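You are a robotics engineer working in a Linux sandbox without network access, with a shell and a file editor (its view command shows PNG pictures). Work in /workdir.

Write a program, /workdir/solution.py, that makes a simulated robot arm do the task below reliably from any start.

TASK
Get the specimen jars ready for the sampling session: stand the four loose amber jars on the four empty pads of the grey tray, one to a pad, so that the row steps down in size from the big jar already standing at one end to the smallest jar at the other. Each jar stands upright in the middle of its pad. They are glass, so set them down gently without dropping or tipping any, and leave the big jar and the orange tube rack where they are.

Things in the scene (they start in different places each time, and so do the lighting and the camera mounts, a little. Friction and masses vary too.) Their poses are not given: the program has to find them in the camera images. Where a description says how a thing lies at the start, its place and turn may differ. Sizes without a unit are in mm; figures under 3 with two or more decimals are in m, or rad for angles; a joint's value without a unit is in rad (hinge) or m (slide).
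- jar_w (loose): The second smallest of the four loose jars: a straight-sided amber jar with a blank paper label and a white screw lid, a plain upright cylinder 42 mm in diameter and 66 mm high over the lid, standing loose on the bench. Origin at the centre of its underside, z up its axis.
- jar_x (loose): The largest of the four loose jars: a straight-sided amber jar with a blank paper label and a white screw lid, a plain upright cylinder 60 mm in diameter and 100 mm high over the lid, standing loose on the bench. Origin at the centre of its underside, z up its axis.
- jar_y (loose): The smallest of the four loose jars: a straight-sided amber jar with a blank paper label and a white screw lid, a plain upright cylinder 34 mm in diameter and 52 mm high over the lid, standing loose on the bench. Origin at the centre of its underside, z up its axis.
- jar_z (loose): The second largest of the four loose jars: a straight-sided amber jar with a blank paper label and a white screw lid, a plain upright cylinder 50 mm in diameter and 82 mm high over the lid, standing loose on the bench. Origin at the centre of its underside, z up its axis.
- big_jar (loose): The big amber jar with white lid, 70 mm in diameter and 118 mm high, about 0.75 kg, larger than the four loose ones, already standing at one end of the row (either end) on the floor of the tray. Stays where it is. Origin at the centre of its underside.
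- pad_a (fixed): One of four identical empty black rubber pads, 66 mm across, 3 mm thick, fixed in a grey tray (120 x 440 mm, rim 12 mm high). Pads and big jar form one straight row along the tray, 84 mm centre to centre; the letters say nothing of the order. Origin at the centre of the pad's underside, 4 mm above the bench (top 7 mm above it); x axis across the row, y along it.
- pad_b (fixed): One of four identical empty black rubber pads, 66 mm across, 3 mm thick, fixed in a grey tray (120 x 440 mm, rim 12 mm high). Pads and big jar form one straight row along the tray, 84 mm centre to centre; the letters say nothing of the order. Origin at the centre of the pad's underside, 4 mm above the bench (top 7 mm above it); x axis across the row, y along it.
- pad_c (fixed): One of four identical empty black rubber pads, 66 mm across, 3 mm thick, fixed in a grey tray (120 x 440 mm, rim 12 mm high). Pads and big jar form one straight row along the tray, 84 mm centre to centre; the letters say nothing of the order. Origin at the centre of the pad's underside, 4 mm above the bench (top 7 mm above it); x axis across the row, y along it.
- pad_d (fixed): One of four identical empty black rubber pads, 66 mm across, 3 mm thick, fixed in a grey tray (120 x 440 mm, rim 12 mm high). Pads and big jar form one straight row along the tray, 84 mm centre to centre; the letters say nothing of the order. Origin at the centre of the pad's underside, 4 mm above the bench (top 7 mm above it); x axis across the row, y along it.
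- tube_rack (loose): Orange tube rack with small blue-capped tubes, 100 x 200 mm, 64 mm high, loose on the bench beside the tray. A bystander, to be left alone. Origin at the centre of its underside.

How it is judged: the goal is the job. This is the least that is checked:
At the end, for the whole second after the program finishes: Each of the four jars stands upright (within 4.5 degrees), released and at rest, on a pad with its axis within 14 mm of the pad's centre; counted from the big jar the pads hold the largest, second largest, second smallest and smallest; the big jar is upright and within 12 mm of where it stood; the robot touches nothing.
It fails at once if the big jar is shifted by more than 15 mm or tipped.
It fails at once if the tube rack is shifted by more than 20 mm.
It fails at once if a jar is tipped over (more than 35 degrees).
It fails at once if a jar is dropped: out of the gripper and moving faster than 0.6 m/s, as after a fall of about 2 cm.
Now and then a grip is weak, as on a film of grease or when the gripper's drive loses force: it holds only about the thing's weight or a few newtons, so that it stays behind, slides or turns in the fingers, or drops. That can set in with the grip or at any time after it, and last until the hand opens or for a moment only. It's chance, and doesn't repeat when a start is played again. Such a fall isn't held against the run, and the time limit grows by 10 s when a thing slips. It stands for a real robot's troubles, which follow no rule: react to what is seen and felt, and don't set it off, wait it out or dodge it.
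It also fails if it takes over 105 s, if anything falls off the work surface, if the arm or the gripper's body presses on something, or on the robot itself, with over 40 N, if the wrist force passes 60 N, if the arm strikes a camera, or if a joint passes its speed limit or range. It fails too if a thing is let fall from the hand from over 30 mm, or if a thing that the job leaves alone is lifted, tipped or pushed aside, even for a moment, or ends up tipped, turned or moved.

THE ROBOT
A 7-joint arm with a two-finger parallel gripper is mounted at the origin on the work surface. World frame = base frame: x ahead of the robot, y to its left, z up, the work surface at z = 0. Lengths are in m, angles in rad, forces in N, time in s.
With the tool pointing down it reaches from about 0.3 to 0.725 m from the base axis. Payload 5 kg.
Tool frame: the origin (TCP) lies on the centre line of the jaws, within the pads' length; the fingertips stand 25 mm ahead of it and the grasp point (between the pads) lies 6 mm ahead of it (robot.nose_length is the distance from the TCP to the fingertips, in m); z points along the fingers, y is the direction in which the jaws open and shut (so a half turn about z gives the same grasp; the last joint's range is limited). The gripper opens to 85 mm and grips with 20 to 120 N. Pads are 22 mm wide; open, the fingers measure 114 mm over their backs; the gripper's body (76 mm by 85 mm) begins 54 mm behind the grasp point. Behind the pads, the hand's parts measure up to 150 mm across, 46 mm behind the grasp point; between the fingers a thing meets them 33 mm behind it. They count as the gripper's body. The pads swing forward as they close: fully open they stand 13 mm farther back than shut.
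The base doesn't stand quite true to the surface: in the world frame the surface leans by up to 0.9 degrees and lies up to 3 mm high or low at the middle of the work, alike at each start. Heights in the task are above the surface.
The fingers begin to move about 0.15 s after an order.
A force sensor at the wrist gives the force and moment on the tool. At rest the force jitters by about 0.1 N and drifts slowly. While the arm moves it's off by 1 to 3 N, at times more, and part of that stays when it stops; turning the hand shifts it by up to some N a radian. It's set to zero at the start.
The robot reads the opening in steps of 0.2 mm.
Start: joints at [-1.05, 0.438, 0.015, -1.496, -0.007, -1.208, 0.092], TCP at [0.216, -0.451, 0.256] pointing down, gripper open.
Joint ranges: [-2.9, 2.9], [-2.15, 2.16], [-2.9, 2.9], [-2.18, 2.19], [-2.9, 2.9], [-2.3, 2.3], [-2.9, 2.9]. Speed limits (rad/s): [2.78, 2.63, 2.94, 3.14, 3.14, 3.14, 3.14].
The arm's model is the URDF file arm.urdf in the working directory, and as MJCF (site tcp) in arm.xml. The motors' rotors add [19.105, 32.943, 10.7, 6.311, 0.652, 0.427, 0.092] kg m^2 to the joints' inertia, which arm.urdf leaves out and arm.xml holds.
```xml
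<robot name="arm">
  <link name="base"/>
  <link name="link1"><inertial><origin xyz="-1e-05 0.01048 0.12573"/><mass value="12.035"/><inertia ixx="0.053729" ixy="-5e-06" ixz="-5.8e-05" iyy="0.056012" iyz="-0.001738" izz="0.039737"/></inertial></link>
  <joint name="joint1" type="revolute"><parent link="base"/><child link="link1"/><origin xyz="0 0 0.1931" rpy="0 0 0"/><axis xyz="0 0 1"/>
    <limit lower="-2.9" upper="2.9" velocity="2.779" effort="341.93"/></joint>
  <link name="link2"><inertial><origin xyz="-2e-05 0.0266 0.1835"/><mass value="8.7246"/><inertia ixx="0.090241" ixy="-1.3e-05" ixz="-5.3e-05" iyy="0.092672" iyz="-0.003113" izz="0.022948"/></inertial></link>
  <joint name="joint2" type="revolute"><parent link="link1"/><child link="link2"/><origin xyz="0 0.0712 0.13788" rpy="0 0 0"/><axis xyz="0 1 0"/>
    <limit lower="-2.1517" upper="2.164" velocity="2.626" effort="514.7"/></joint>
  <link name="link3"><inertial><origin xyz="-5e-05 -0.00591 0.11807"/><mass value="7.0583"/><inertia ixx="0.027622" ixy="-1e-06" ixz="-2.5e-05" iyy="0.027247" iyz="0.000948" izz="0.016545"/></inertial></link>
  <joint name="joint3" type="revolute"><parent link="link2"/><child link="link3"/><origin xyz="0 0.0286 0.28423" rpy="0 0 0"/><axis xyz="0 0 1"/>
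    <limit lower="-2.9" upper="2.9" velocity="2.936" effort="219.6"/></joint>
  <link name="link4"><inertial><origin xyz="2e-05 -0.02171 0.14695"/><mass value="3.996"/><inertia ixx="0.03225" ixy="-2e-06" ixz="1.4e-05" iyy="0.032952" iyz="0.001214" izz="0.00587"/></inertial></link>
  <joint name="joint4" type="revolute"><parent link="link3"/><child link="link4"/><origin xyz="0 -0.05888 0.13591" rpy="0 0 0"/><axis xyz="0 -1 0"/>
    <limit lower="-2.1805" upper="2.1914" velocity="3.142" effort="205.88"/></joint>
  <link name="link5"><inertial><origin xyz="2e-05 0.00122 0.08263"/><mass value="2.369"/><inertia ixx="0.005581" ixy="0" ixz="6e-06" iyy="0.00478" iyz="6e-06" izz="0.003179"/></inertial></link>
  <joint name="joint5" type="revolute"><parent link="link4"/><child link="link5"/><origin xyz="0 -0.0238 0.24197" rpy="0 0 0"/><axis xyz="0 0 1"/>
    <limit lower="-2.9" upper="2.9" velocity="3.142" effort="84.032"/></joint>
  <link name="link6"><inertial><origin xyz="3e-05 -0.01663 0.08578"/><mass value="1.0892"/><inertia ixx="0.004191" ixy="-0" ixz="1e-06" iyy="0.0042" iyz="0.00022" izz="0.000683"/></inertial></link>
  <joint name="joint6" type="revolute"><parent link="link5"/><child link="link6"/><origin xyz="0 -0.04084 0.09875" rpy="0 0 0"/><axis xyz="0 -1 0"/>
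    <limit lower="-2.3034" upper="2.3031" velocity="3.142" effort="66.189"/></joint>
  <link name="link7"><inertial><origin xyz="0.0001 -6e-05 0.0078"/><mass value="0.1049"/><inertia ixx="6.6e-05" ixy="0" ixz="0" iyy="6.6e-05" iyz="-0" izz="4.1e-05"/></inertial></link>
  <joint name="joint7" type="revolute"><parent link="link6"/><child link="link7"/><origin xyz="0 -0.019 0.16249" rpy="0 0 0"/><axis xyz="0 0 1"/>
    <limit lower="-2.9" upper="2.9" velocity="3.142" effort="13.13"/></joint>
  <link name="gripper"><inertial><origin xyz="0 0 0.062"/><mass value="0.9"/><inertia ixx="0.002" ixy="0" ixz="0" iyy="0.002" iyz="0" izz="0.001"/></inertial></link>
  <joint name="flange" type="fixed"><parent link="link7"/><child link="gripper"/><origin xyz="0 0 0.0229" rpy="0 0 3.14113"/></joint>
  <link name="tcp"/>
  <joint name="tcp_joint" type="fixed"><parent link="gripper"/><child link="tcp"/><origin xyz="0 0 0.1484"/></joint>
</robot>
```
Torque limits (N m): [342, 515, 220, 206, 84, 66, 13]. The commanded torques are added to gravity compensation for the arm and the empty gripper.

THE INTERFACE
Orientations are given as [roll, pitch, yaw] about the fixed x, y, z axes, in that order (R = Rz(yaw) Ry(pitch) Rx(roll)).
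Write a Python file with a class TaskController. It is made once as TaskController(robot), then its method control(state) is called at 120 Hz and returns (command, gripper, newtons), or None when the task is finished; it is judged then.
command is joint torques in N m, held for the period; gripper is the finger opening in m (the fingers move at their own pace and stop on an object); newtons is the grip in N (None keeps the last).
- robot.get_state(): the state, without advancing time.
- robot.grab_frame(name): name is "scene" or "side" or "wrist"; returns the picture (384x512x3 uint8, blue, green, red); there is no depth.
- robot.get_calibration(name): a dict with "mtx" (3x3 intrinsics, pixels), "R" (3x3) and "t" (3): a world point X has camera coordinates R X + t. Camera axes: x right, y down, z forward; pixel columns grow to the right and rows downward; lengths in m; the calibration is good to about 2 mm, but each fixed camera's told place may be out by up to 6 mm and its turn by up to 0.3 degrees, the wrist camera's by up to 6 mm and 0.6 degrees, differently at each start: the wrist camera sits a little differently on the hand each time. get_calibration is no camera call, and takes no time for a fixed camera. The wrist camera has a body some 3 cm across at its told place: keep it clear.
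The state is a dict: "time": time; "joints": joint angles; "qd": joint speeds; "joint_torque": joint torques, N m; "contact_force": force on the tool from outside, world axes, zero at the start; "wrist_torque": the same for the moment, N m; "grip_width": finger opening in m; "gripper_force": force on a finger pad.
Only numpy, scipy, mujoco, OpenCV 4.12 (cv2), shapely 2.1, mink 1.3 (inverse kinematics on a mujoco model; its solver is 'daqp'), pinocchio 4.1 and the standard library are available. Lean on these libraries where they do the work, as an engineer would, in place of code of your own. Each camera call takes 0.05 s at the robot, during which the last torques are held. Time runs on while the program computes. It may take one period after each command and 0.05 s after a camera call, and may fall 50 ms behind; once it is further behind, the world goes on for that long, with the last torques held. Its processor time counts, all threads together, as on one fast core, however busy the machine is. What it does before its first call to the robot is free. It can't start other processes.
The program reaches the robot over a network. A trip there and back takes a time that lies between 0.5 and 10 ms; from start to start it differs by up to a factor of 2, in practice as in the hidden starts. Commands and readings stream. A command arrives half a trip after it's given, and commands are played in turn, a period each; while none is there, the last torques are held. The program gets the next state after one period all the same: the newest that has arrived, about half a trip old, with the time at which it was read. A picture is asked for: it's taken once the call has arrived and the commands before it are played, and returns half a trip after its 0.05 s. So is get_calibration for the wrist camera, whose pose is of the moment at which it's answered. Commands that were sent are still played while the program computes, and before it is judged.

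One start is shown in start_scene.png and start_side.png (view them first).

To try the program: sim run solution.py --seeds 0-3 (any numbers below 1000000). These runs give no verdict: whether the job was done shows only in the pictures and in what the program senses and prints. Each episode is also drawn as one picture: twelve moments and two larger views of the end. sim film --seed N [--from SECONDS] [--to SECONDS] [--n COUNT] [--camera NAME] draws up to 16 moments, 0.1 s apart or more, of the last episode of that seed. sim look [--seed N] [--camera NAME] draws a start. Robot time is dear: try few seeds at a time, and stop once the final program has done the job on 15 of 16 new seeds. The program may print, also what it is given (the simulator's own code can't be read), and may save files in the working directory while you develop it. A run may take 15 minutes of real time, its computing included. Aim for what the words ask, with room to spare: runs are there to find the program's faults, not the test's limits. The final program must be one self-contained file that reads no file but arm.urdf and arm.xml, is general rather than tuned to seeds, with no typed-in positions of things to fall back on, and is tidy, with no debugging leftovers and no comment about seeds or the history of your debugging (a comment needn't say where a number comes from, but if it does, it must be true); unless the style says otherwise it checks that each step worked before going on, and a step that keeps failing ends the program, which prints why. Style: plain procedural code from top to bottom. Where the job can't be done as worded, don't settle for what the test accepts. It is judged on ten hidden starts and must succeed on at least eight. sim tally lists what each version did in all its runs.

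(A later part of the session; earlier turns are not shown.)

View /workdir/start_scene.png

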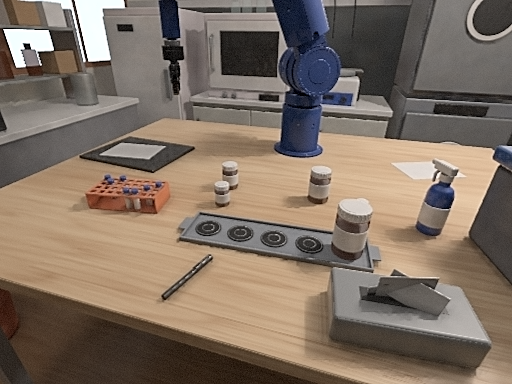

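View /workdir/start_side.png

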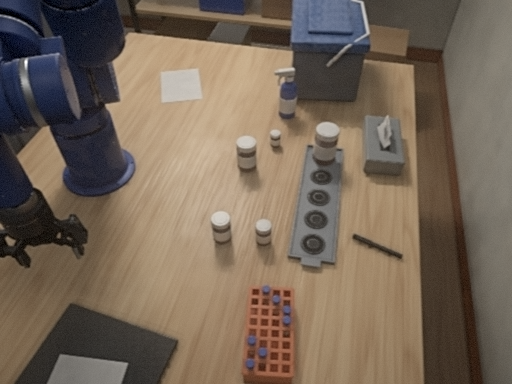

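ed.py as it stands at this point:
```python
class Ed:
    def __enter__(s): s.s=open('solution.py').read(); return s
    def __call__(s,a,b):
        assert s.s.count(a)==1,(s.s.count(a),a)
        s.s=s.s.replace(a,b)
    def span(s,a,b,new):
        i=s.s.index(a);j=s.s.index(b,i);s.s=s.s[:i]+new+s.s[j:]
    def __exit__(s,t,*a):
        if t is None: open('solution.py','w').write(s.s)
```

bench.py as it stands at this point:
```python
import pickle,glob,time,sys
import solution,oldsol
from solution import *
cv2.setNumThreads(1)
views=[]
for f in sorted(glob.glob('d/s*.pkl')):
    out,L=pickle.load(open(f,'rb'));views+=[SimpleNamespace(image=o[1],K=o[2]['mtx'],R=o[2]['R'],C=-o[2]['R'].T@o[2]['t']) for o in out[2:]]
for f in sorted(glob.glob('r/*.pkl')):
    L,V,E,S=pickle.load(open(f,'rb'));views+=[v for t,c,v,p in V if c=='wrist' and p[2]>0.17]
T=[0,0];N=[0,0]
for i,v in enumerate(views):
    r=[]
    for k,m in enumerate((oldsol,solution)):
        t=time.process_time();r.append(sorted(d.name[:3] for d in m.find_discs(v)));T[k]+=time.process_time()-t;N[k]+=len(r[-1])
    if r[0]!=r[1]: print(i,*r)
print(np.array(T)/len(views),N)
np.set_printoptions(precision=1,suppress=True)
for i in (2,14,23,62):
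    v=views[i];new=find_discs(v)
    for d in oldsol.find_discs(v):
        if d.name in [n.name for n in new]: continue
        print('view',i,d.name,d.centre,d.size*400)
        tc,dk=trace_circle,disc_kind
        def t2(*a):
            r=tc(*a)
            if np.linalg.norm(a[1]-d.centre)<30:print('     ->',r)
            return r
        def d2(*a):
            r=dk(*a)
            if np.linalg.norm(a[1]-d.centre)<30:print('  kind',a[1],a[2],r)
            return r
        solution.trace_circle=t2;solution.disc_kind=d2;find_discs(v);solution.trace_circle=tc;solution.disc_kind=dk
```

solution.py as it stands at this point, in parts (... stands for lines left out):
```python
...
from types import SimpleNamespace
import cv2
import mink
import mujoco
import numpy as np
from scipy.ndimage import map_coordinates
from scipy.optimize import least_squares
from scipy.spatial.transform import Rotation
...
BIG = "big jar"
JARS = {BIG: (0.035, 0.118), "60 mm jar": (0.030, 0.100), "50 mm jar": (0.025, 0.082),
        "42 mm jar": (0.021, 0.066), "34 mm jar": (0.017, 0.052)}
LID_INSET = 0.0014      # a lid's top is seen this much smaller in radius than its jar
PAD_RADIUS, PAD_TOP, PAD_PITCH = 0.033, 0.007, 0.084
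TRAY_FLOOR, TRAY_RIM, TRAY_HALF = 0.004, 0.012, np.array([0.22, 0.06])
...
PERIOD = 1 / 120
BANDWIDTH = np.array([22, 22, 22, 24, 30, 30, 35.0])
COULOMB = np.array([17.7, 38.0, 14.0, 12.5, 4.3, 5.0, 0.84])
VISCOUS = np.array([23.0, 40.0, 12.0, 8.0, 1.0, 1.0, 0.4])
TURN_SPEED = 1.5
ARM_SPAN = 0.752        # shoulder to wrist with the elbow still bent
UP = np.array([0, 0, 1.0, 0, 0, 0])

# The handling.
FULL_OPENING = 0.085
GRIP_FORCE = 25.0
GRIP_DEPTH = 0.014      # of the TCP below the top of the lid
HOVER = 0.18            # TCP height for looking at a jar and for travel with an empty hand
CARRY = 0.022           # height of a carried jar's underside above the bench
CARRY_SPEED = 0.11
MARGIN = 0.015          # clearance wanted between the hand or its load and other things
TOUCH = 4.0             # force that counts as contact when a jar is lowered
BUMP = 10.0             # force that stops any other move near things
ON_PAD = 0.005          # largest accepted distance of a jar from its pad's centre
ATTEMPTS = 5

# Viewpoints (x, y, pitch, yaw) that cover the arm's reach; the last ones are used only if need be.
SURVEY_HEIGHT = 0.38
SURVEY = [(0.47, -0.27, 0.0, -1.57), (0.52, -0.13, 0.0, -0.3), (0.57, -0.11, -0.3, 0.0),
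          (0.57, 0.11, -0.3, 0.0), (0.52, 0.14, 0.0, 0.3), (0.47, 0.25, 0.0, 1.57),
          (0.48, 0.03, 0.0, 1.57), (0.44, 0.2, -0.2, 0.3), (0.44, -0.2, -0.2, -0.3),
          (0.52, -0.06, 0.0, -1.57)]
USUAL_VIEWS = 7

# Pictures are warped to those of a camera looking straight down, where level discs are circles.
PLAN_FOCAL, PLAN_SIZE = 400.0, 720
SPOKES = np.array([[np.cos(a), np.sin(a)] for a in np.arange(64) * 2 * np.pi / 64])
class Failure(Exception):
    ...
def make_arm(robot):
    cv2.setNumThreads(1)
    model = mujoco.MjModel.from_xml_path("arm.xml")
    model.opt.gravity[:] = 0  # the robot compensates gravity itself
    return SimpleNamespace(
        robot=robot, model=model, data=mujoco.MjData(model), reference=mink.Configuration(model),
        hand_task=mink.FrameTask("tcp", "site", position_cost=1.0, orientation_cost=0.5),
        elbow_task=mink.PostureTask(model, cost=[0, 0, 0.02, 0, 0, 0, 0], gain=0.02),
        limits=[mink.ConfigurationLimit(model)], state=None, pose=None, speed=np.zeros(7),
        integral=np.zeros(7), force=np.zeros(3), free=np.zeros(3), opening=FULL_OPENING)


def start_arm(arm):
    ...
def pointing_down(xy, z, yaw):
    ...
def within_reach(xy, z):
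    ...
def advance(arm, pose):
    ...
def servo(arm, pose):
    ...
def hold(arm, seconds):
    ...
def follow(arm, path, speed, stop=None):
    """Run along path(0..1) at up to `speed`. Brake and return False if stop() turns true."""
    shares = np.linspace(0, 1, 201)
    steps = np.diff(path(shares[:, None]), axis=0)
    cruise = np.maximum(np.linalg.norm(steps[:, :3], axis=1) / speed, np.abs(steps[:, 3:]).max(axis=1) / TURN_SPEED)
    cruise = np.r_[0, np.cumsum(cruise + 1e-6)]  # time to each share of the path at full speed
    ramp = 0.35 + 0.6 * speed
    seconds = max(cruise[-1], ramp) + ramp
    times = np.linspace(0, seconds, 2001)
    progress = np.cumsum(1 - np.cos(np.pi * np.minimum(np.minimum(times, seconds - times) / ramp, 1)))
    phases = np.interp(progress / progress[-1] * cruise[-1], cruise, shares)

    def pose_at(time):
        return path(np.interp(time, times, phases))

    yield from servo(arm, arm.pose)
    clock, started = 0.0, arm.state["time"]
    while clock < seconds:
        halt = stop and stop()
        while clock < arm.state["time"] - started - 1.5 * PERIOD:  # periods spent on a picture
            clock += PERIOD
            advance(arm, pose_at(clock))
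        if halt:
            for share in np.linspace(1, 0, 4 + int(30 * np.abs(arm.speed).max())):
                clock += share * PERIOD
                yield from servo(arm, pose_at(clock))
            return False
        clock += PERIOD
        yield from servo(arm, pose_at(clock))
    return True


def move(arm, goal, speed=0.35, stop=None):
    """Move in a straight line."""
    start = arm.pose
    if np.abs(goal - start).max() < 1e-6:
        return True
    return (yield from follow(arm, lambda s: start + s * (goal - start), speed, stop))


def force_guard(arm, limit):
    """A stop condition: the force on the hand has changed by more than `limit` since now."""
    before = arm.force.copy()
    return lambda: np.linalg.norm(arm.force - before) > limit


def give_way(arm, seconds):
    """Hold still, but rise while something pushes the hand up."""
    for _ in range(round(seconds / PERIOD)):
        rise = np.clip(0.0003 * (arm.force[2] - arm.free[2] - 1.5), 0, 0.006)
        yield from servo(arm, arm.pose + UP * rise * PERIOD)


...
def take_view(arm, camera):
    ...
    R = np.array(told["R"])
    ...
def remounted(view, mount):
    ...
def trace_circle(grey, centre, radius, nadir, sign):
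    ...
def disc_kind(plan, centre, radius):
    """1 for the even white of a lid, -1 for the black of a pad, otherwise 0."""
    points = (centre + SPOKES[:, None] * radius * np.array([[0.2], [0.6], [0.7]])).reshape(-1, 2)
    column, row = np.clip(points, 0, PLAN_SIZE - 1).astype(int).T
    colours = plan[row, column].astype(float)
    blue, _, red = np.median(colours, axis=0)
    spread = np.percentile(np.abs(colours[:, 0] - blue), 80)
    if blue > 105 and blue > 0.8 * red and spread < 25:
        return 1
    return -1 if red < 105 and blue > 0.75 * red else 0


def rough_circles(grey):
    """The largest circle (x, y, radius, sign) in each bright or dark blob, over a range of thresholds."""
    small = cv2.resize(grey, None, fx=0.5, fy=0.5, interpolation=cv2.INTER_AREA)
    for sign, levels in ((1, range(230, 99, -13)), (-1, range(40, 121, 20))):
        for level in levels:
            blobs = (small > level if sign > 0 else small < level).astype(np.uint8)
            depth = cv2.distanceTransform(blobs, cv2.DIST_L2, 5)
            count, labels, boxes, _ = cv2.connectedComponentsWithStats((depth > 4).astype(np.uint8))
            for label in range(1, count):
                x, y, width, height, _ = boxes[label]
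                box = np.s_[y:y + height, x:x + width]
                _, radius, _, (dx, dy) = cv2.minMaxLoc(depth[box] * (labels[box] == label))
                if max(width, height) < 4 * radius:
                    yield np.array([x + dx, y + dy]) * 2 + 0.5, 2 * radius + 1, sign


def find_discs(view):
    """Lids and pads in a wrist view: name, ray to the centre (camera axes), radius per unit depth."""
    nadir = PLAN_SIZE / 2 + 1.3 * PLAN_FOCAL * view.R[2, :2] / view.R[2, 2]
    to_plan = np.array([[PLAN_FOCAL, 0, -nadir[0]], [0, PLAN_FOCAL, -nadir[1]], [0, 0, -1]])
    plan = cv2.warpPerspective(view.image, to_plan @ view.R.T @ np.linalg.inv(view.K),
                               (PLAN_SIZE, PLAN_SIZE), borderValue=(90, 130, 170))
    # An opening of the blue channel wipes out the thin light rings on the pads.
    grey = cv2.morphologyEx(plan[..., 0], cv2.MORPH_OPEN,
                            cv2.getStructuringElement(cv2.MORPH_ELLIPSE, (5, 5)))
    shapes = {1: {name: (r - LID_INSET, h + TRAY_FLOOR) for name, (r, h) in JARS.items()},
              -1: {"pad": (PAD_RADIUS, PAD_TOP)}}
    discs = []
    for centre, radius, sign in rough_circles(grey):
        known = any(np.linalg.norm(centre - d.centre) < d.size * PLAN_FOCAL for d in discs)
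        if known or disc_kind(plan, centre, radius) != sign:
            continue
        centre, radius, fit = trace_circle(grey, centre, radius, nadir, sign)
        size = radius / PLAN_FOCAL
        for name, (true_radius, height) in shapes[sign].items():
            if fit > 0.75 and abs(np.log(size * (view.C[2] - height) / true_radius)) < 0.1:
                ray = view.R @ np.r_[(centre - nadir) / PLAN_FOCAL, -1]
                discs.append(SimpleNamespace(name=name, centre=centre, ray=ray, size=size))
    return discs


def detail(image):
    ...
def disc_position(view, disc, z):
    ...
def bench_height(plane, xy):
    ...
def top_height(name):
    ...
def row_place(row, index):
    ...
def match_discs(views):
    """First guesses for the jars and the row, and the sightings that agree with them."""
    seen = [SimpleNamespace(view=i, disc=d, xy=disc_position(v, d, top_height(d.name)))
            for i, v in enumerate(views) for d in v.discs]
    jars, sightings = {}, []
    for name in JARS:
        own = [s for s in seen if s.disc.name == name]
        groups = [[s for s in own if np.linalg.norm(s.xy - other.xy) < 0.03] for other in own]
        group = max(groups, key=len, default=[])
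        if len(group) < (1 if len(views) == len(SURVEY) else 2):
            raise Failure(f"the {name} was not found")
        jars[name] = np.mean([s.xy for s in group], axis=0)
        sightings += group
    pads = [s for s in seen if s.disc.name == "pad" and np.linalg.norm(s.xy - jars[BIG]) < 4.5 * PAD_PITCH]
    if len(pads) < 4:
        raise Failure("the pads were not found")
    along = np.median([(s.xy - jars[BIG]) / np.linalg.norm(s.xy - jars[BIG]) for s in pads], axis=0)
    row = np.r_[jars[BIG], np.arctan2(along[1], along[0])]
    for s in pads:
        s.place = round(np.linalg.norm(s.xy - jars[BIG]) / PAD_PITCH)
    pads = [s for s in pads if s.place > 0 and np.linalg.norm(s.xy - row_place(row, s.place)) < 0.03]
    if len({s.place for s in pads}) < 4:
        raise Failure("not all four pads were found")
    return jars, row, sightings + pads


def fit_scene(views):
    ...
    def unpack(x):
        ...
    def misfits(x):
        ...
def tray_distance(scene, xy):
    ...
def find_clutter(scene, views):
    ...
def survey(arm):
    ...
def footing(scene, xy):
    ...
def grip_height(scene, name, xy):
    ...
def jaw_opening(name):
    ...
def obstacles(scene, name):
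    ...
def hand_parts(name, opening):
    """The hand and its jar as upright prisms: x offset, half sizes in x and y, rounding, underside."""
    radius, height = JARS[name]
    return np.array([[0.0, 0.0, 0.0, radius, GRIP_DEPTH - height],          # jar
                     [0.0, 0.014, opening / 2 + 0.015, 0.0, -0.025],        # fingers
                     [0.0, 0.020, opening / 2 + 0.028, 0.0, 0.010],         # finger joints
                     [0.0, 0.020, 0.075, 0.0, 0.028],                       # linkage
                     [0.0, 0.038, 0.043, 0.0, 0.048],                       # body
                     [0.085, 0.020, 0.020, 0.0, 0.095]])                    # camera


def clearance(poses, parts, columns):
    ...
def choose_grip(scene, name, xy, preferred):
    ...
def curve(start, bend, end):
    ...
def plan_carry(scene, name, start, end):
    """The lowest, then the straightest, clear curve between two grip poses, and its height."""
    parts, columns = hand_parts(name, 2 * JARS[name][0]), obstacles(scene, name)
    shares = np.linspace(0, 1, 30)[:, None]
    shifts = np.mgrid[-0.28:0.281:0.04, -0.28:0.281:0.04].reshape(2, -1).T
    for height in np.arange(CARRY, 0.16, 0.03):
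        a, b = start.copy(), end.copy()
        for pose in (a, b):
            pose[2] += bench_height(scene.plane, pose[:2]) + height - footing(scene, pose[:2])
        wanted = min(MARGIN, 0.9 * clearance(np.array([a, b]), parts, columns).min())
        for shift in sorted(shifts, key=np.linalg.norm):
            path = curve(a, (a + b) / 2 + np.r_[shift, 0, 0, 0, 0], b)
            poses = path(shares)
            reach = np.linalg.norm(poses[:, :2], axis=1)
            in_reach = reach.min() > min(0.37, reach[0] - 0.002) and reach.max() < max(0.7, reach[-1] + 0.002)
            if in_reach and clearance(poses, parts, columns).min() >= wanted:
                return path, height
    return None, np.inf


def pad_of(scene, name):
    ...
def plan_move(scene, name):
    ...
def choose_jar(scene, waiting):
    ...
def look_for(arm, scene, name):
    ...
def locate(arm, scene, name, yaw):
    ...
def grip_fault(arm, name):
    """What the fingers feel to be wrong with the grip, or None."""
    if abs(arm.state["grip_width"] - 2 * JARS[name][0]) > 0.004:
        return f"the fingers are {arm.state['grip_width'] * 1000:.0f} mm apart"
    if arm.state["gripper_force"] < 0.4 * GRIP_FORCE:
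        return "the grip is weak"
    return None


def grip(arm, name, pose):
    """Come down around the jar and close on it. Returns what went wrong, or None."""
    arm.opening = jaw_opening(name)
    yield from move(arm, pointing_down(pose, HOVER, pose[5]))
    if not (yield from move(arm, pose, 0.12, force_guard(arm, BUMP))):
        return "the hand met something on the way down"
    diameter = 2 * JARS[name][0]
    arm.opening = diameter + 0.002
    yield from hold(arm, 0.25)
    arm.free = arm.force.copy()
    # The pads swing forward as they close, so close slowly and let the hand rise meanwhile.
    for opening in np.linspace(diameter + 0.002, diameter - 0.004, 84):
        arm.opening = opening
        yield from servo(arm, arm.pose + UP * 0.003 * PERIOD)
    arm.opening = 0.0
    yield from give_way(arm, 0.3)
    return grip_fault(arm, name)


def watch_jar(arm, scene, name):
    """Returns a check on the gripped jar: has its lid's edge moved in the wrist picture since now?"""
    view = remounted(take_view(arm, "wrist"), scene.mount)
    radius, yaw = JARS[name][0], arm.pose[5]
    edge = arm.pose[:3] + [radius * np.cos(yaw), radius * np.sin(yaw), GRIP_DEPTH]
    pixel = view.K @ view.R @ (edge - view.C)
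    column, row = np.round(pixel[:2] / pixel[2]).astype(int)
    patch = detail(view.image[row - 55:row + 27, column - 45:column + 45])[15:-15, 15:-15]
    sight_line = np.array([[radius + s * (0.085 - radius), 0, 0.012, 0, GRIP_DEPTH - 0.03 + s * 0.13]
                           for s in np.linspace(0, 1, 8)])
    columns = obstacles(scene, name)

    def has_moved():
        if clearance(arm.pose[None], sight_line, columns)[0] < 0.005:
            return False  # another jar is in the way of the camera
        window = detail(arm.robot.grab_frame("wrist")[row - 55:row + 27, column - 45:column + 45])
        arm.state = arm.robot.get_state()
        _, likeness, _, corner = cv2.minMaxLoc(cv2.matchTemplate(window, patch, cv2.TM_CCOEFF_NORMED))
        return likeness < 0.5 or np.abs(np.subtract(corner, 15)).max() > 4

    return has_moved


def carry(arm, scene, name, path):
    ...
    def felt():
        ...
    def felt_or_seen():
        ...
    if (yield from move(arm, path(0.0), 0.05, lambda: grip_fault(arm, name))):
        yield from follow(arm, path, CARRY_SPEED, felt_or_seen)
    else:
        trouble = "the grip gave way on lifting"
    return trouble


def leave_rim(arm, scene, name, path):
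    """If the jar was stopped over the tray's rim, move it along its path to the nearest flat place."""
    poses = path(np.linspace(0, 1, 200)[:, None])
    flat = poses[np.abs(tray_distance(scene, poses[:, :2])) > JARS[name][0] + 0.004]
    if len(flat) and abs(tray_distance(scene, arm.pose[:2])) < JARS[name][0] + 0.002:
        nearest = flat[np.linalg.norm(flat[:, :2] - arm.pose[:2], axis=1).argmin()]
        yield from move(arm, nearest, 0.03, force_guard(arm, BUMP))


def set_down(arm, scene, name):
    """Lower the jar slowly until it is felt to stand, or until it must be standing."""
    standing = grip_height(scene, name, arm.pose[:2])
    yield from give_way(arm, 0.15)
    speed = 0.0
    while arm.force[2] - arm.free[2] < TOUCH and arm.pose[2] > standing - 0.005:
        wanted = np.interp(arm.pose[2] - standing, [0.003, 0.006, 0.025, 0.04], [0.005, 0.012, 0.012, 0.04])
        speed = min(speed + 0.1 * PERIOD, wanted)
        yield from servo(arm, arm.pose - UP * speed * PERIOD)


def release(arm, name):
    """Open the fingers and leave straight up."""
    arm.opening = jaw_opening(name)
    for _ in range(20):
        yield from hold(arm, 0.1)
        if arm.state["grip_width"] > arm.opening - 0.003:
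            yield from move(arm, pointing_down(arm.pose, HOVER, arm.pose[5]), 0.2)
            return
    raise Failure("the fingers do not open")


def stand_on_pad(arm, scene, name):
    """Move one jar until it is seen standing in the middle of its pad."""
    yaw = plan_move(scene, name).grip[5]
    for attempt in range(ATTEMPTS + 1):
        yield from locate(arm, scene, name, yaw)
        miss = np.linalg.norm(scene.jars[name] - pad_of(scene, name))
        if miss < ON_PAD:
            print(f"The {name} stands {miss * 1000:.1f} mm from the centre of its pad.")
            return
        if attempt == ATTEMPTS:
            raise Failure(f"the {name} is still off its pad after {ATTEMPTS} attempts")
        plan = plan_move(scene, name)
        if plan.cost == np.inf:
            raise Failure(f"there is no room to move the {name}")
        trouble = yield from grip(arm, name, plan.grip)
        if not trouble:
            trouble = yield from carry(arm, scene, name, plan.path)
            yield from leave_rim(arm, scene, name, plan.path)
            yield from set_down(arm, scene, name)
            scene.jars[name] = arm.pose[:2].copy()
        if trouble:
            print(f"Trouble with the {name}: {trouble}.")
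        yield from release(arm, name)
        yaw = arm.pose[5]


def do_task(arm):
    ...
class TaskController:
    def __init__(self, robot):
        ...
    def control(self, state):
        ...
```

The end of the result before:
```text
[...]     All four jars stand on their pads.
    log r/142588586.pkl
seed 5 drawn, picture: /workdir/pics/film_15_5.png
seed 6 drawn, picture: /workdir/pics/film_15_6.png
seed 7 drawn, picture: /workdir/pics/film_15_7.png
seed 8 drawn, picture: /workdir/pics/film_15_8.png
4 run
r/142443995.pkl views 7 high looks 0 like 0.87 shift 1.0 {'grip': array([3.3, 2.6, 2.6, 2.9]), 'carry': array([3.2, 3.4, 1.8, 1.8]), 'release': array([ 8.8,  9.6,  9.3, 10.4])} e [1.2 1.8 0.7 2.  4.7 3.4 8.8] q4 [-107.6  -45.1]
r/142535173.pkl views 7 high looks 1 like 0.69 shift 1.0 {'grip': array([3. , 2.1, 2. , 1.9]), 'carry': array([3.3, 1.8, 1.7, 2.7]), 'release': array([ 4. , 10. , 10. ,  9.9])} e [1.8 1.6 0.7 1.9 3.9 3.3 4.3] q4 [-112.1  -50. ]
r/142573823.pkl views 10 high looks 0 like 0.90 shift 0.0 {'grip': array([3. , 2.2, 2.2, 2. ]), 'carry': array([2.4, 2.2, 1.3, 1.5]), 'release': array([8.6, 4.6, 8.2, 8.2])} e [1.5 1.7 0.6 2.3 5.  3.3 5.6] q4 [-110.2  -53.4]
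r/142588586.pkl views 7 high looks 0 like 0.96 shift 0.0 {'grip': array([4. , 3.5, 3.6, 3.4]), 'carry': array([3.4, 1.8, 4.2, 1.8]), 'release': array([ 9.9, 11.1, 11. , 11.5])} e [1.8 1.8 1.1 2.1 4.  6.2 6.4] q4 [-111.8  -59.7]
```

```bash
cd /workdir; cat > vs.py <<'E'
import pickle,sys
from solution import *
L,V,E,S=pickle.load(open(sys.argv[1],'rb'));ims=[]
for t,c,v,p in V:
    if c=='wrist' and p[2]>0.17:
        im=v.image.copy();cv2.putText(im,'%.1f '%t+' '.join(d.name[:2] for d in find_discs(v)),(5,25),0,.7,(0,0,255),2)
        for d in find_discs(v):
            q=v.K@d.ray;cv2.circle(im,(int(q[0]/q[2]),int(q[1]/q[2])),4,(0,255,0),-1)
        ims.append(cv2.resize(im,None,fx=.75,fy=.75))
while len(ims)%5: ims.append(ims[0]*0)
cv2.imwrite(sys.argv[2],np.vstack([np.hstack(ims[i:i+5]) for i in range(0,len(ims),5)]))
E
python3 vs.py r/142573823.pkl pics/a.png; python3 vs.py r/142535173.pkl pics/b.png
```

View /workdir/pics/a.png

View /workdir/pics/b.png

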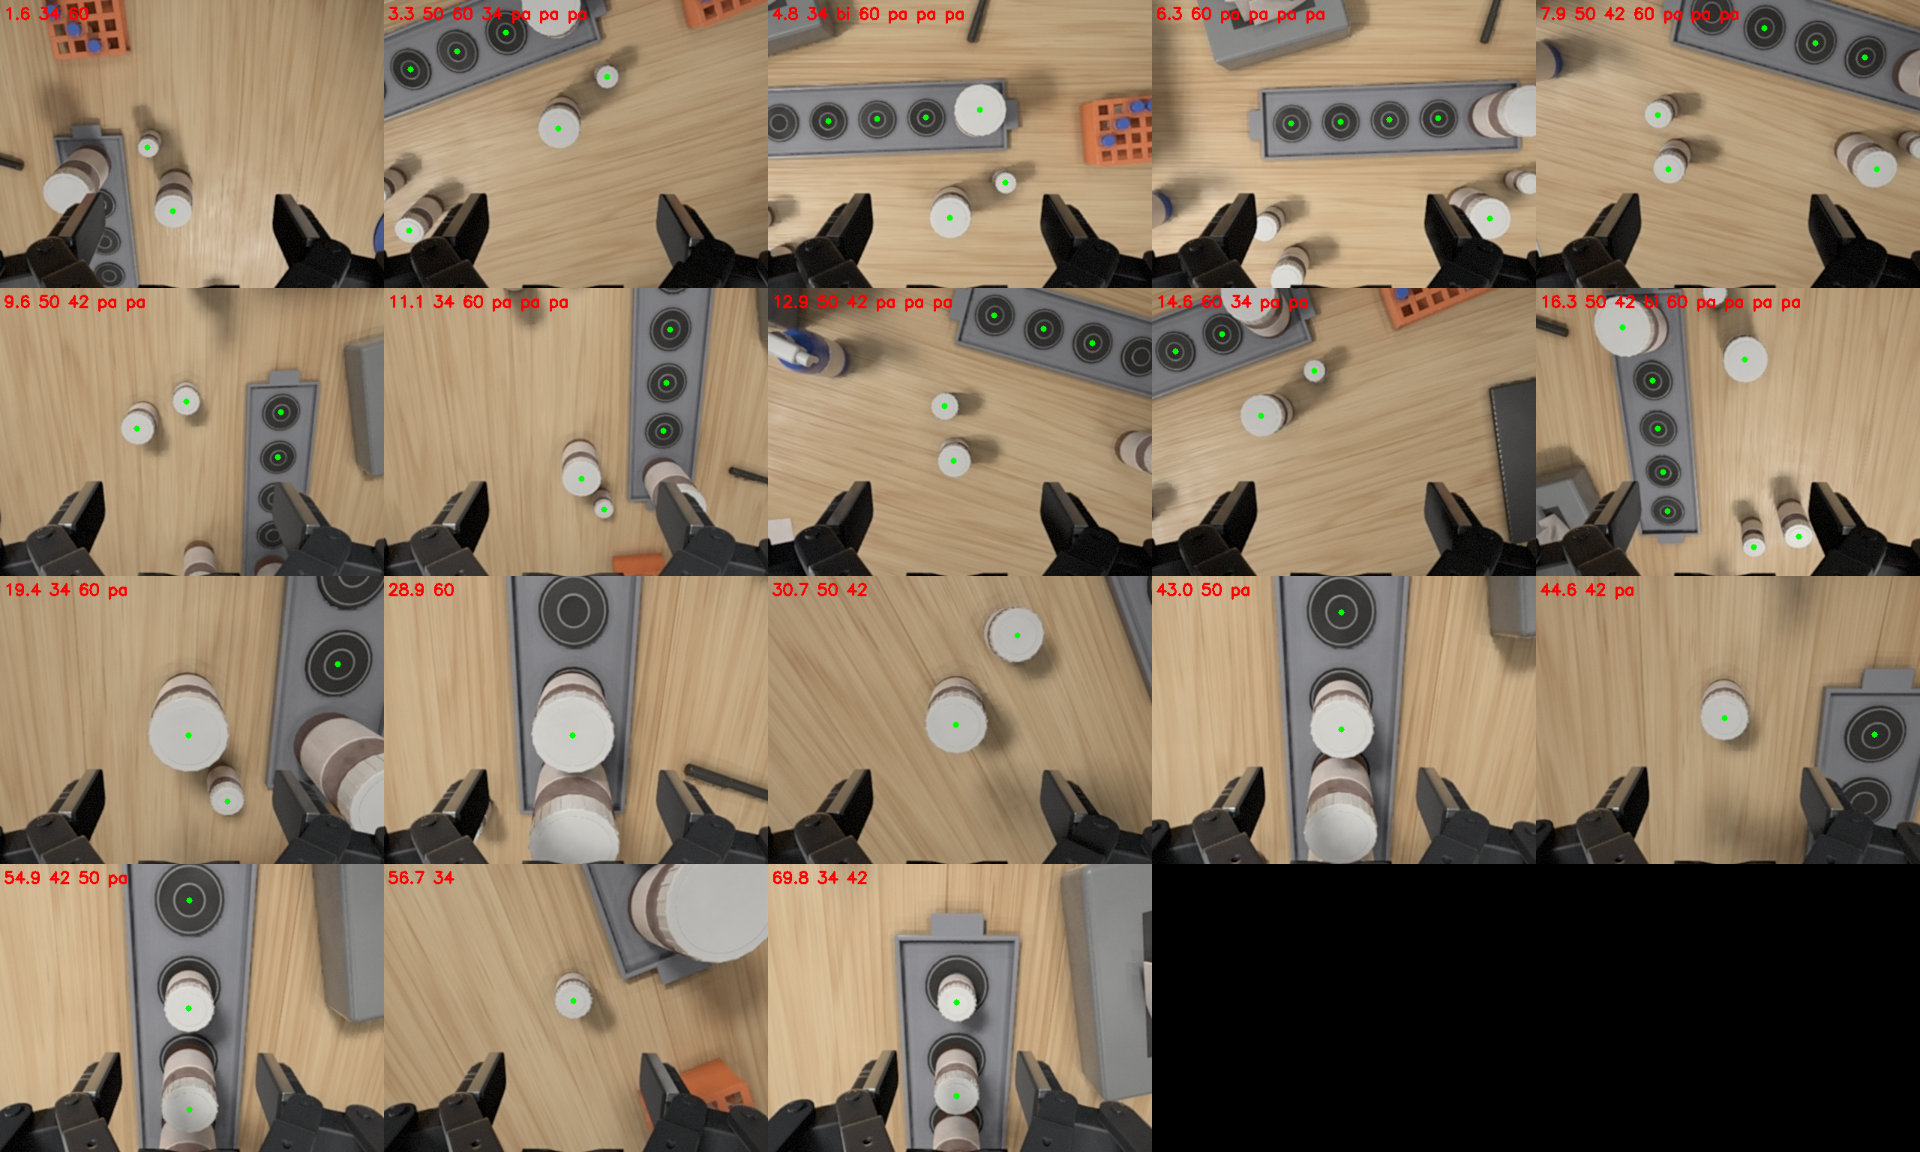

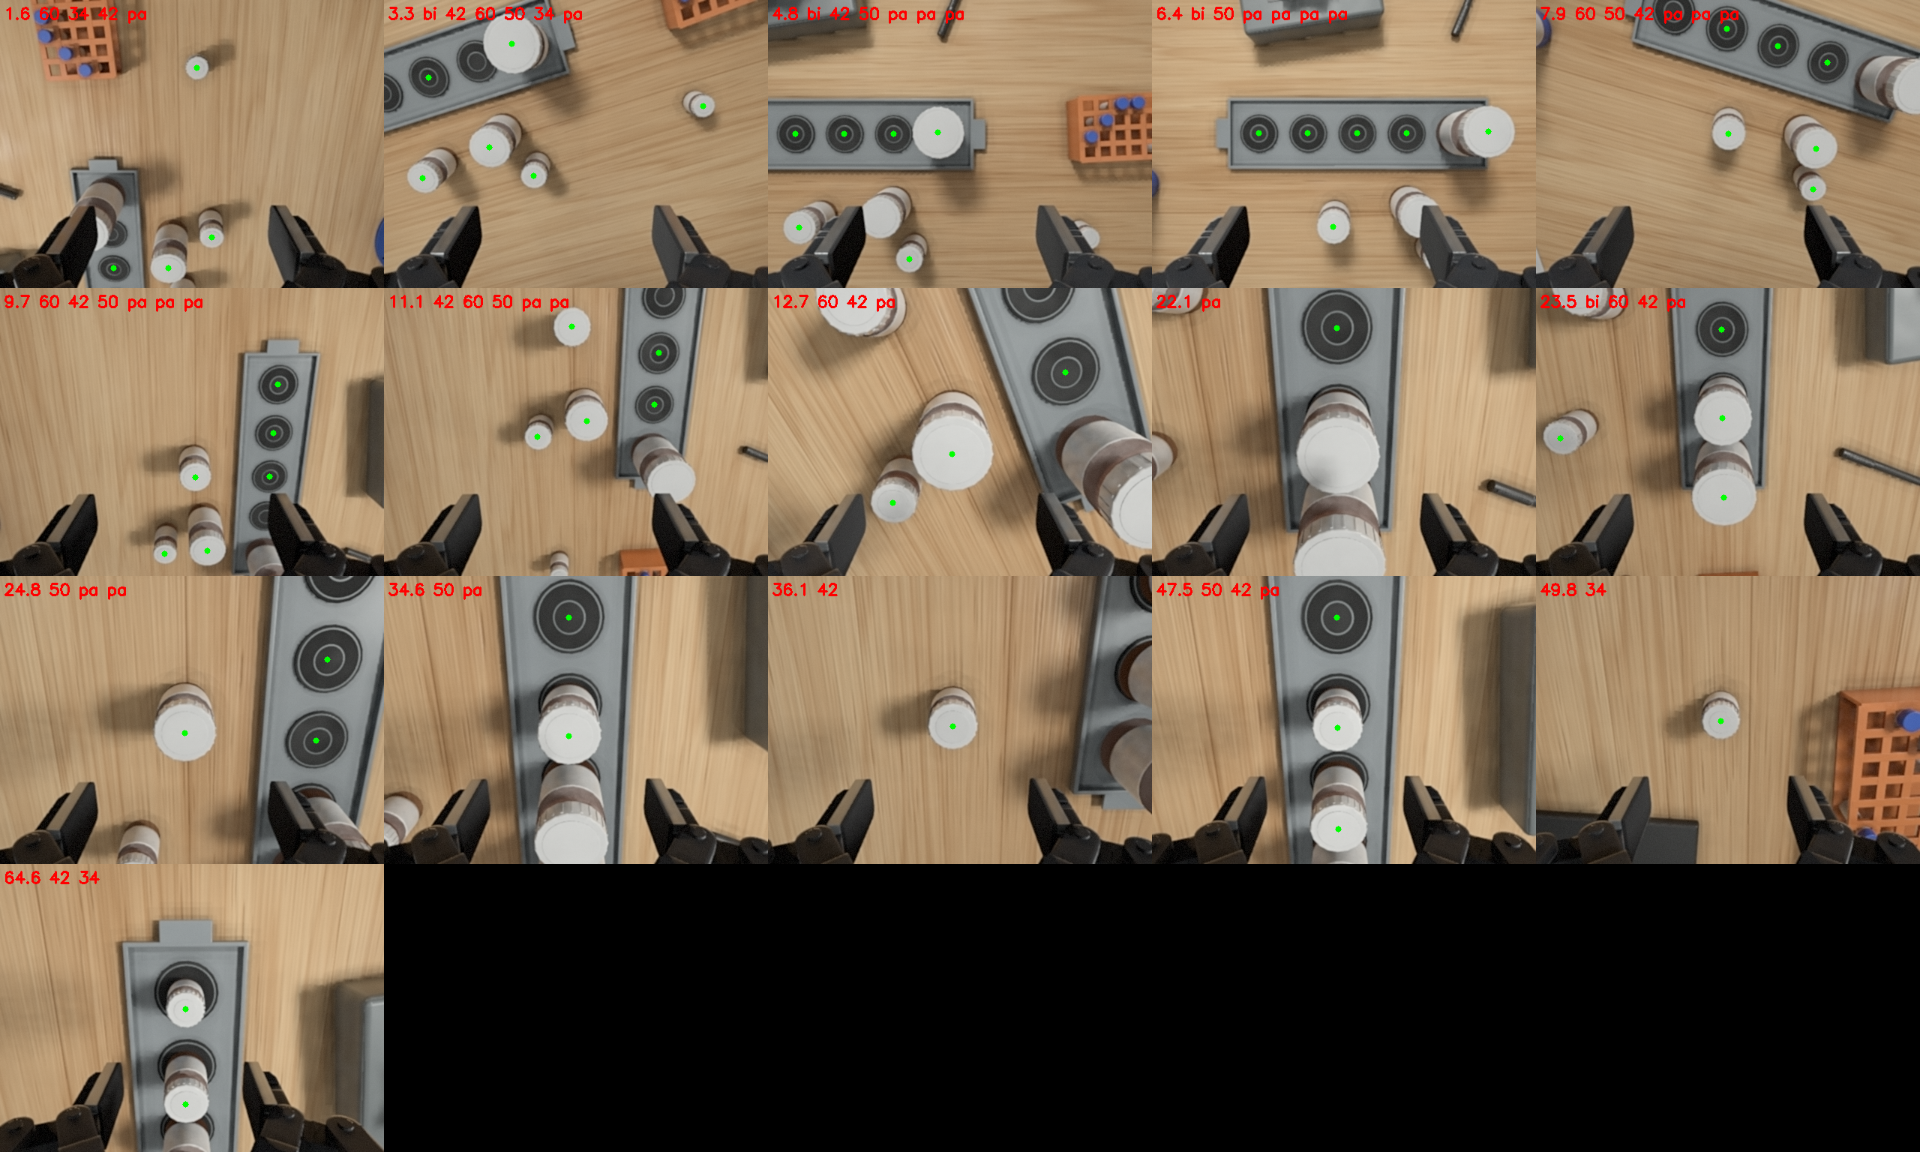

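```bash
cd /workdir; cp solution.py oldsol.py; python3 - <<'E'
from ed import Ed
with Ed() as e:
    e("(0.57, -0.11, -0.3, 0.0)","(0.57, -0.16, -0.3, 0.0)")
    e("(0.57, 0.11, -0.3, 0.0)","(0.57, 0.16, -0.3, 0.0)")
    e("""        if len(group) < (1 if len(views) == len(SURVEY) else 2):""","""        # One sighting will do for the big jar, which the row of pads bears out, or as a last resort.
        if len(group) < (1 if name == BIG or len(views) == len(SURVEY) else 2):""")
    e.span("def rough_circles","def find_discs",'''def rough_circles(grey):
    """Circles (centre, radius, sign) that just fit in bright or dark blobs, over a range of thresholds."""
    small = cv2.resize(grey, None, fx=0.5, fy=0.5, interpolation=cv2.INTER_AREA)
    for sign, levels in ((1, range(230, 99, -13)), (-1, range(40, 121, 20))):
        for level in levels:
            blobs = (small > level if sign > 0 else small < level).astype(np.uint8)
            depth = cv2.distanceTransform(blobs, cv2.DIST_L2, 5)
            peaks = (depth > 4) & (depth < 45) & (depth >= cv2.dilate(depth, np.ones((15, 15), np.uint8)))
            for x, y in cv2.connectedComponentsWithStats(peaks.astype(np.uint8))[3][1:]:
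                yield np.array([x, y]) * 2 + 0.5, 2 * depth[round(y), round(x)] + 1, sign


''')
    e("spread < 25","spread < 40")
    e("mink.ConfigurationLimit(model)","mink.ConfigurationLimit(model, min_distance_from_limits=0.03)")
    # guards give their reason
    e('''Brake and return False if stop() turns true."""''','''If stop() gives a reason, brake and return it."""''')
    e("halt = stop and stop()","reason = stop() if stop else None")
    e("        if halt:","        if reason:")
    e("""            return False
        clock += PERIOD
        yield from servo(arm, pose_at(clock))
    return True""","""            return reason
        clock += PERIOD
        yield from servo(arm, pose_at(clock))
    return None""")
    e("< 1e-6:\n        return True","< 1e-6:\n        return None")
    e.span("def force_guard","def give_way",'''def bump(arm):
    """A reason to stop if the force on the hand is far from what it was with the hand free."""
    return "the hand met something" if np.linalg.norm(arm.force - arm.free) > BUMP else None


''')
    e('''    if not (yield from move(arm, pose, 0.12, force_guard(arm, BUMP))):
        return "the hand met something on the way down"
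''','''    arm.free = arm.force.copy()
    trouble = yield from move(arm, pose, 0.12, lambda: bump(arm))
    if trouble:
        return trouble
''')
    e('''    diameter = 2 * JARS[name][0]
    arm.opening = diameter + 0.002
''','''    if np.linalg.norm(arm.data.site("tcp").xpos - pose[:3]) > 0.004:
        return "the hand did not get there"
    diameter = 2 * JARS[name][0]
    arm.opening = diameter + 0.002
''')
    e.span("def watch_jar","def leave_rim",'''def start_watch(arm, scene, name):
    """Note how the edge of the gripped jar's lid looks to the wrist camera."""
    view = remounted(take_view(arm, "wrist"), scene.mount)
    radius, yaw = JARS[name][0], arm.pose[5]
    edge = arm.pose[:3] + [radius * np.cos(yaw), radius * np.sin(yaw), GRIP_DEPTH]
    pixel = view.K @ view.R @ (edge - view.C)
    column, row = np.round(pixel[:2] / pixel[2]).astype(int)
    window = np.s_[row - 55:row + 27, column - 45:column + 45]
    sight_line = np.array([[radius + s * (CAMERA_OFFSET - radius), 0, 0.012, 0, GRIP_DEPTH - 0.03 + s * 0.13]
                           for s in np.linspace(0, 1, 8)])
    return SimpleNamespace(window=window, patch=detail(view.image[window])[15:-15, 15:-15],
                           sight_line=sight_line, columns=obstacles(scene, name), due=0.0)


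def seen_slip(arm, watch):
    """Every so often, if nothing blocks the view, check that the lid has not moved in the picture."""
    if arm.state["time"] < watch.due or clearance(arm.pose[None], watch.sight_line, watch.columns)[0] < 0.005:
        return None
    watch.due = arm.state["time"] + 0.13
    window = detail(arm.robot.grab_frame("wrist")[watch.window])
    arm.state = arm.robot.get_state()
    _, likeness, _, corner = cv2.minMaxLoc(cv2.matchTemplate(window, watch.patch, cv2.TM_CCOEFF_NORMED))
    moved = likeness < 0.5 or np.abs(np.subtract(corner, 15)).max() > 4
    return "it slipped in the fingers" if moved else None


def carry(arm, scene, name, path):
    """Lift the gripped jar and take it along the path. Returns what went wrong, or None."""
    watch = start_watch(arm, scene, name)
    trouble = yield from move(arm, path(0.0), 0.05, lambda: grip_fault(arm, name))
    if trouble:
        return trouble
    return (yield from follow(arm, path, CARRY_SPEED,
                              lambda: grip_fault(arm, name) or bump(arm) or seen_slip(arm, watch)))


''')
    e("move(arm, nearest, 0.03, force_guard(arm, BUMP))","move(arm, nearest, 0.03, lambda: bump(arm))")
    e("[0.085, 0.020, 0.020, 0.0, 0.095]])                    # camera","[CAMERA_OFFSET, 0.020, 0.020, 0.0, 0.095]])            # camera")
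    e("FULL_OPENING = 0.085\n","FULL_OPENING = 0.085\nCAMERA_OFFSET = 0.085   # of the wrist camera along the hand's x axis\n")
    e.span("def set_down","def release",'''def set_down(arm, scene, name):
    """Lower the jar slowly until it is felt to stand. Returns what went wrong, or None."""
    standing = grip_height(scene, name, arm.pose[:2])
    yield from give_way(arm, 0.15)
    hanging = min(arm.force[2], arm.free[2] + TOUCH)
    speed = 0.0
    while arm.pose[2] > standing - 0.005:
        if arm.force[2] - hanging > TOUCH:
            yield from hold(arm, 0.08)
            if arm.force[2] - hanging > 0.75 * TOUCH:
                return None
            speed = 0.0
        wanted = np.interp(arm.pose[2] - standing, [0.003, 0.006, 0.025, 0.04], [0.005, 0.012, 0.012, 0.04])
        speed = min(speed + 0.1 * PERIOD, wanted)
        yield from servo(arm, arm.pose - UP * speed * PERIOD)
    return "no contact was felt on setting it down"


''')
    e('''            yield from set_down(arm, scene, name)
''','''            landing = yield from set_down(arm, scene, name)
            trouble = trouble or landing
''')
E
OMP_NUM_THREADS=1 python3 bench.py | grep -v -e kind -e '->' -e '^view' | python3 -c "
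import sys
for l in sys.stdin:
    print(l.replace('\'pad\', ','').replace(', \'pad\'','').strip())"
python3 - <<'E'
import pickle,glob
from solution import *
for f in sorted(glob.glob('r/*.pkl'))[2:]:
    L,V,E,S=pickle.load(open(f,'rb'));sc=pickle.loads(S[0]);o=[]
    for n,a,b,x,r in E:
        if n=='set_down':
            p=L[np.searchsorted(L[:,0],b)-1,1:4];o.append(round((p[2]-grip_height(sc,x[0],p[:2]))*1e3,1))
    print(np.array(o))
E
```

```text
4 ['34 ', '42 ', '60 ', 'big'] ['34 ', '42 ', '60 ', 'big']
9 ['34 ', '60 '] ['34 ', '60 ']
16 ['34 ', '50 ', '60 '] ['34 ', '50 ', '60 ']
18 ['42 ', '60 '] ['42 ', '60 ']
21 ['34 ', '50 ', 'big'] ['34 ', '50 ', 'big']
27 ['34 ', '42 '] ['34 ', '42 ']
39 ['34 ', '60 '] ['34 ', '60 ']
46 ['34 ', '42 ', '50 '] ['34 ', '42 ', '50 ']
50 ['34 ', '50 ', '60 ', 'big'] ['34 ', '50 ', '60 ', 'big']
51 ['50 ', '60 '] ['50 ', '60 ']
64 ['42 ', '50 '] ['42 ', '50 ']
68 ['34 ', '60 '] ['34 ', '60 ']
78 ['42 ', '60 '] ['42 ', '60 ']
82 ['34 ', '42 ', '50 ', '60 ', 'big'] ['34 ', '42 ', '50 ', '60 ', 'big']
83 ['34 ', '50 ', 'big'] ['34 ', '50 ', 'big']
85 ['42 ', '60 '] ['42 ', '60 ']
96 ['34 ', '42 ', '60 '] ['34 ', '42 ', '60 ']
98 ['34 ', '42 '] ['34 ', '42 ']
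116 ['pad'] ['60 ']
137 ['50 '] ['50 ', '60 ']
145 ['42 ', 'big'] ['42 ', 'big']
[0.04119958 0.06577411] [620, 642]
[0.2 0.6 1.1 0.4]
[0.7 0.6 0.7 0.5]
[1.1 1.3 0.8 1.5]
[1.  1.3 1.1 0.3]
[ 1.3 -5.   1.5  0.8]
[0.9 1.2 0.8 1.2]
```

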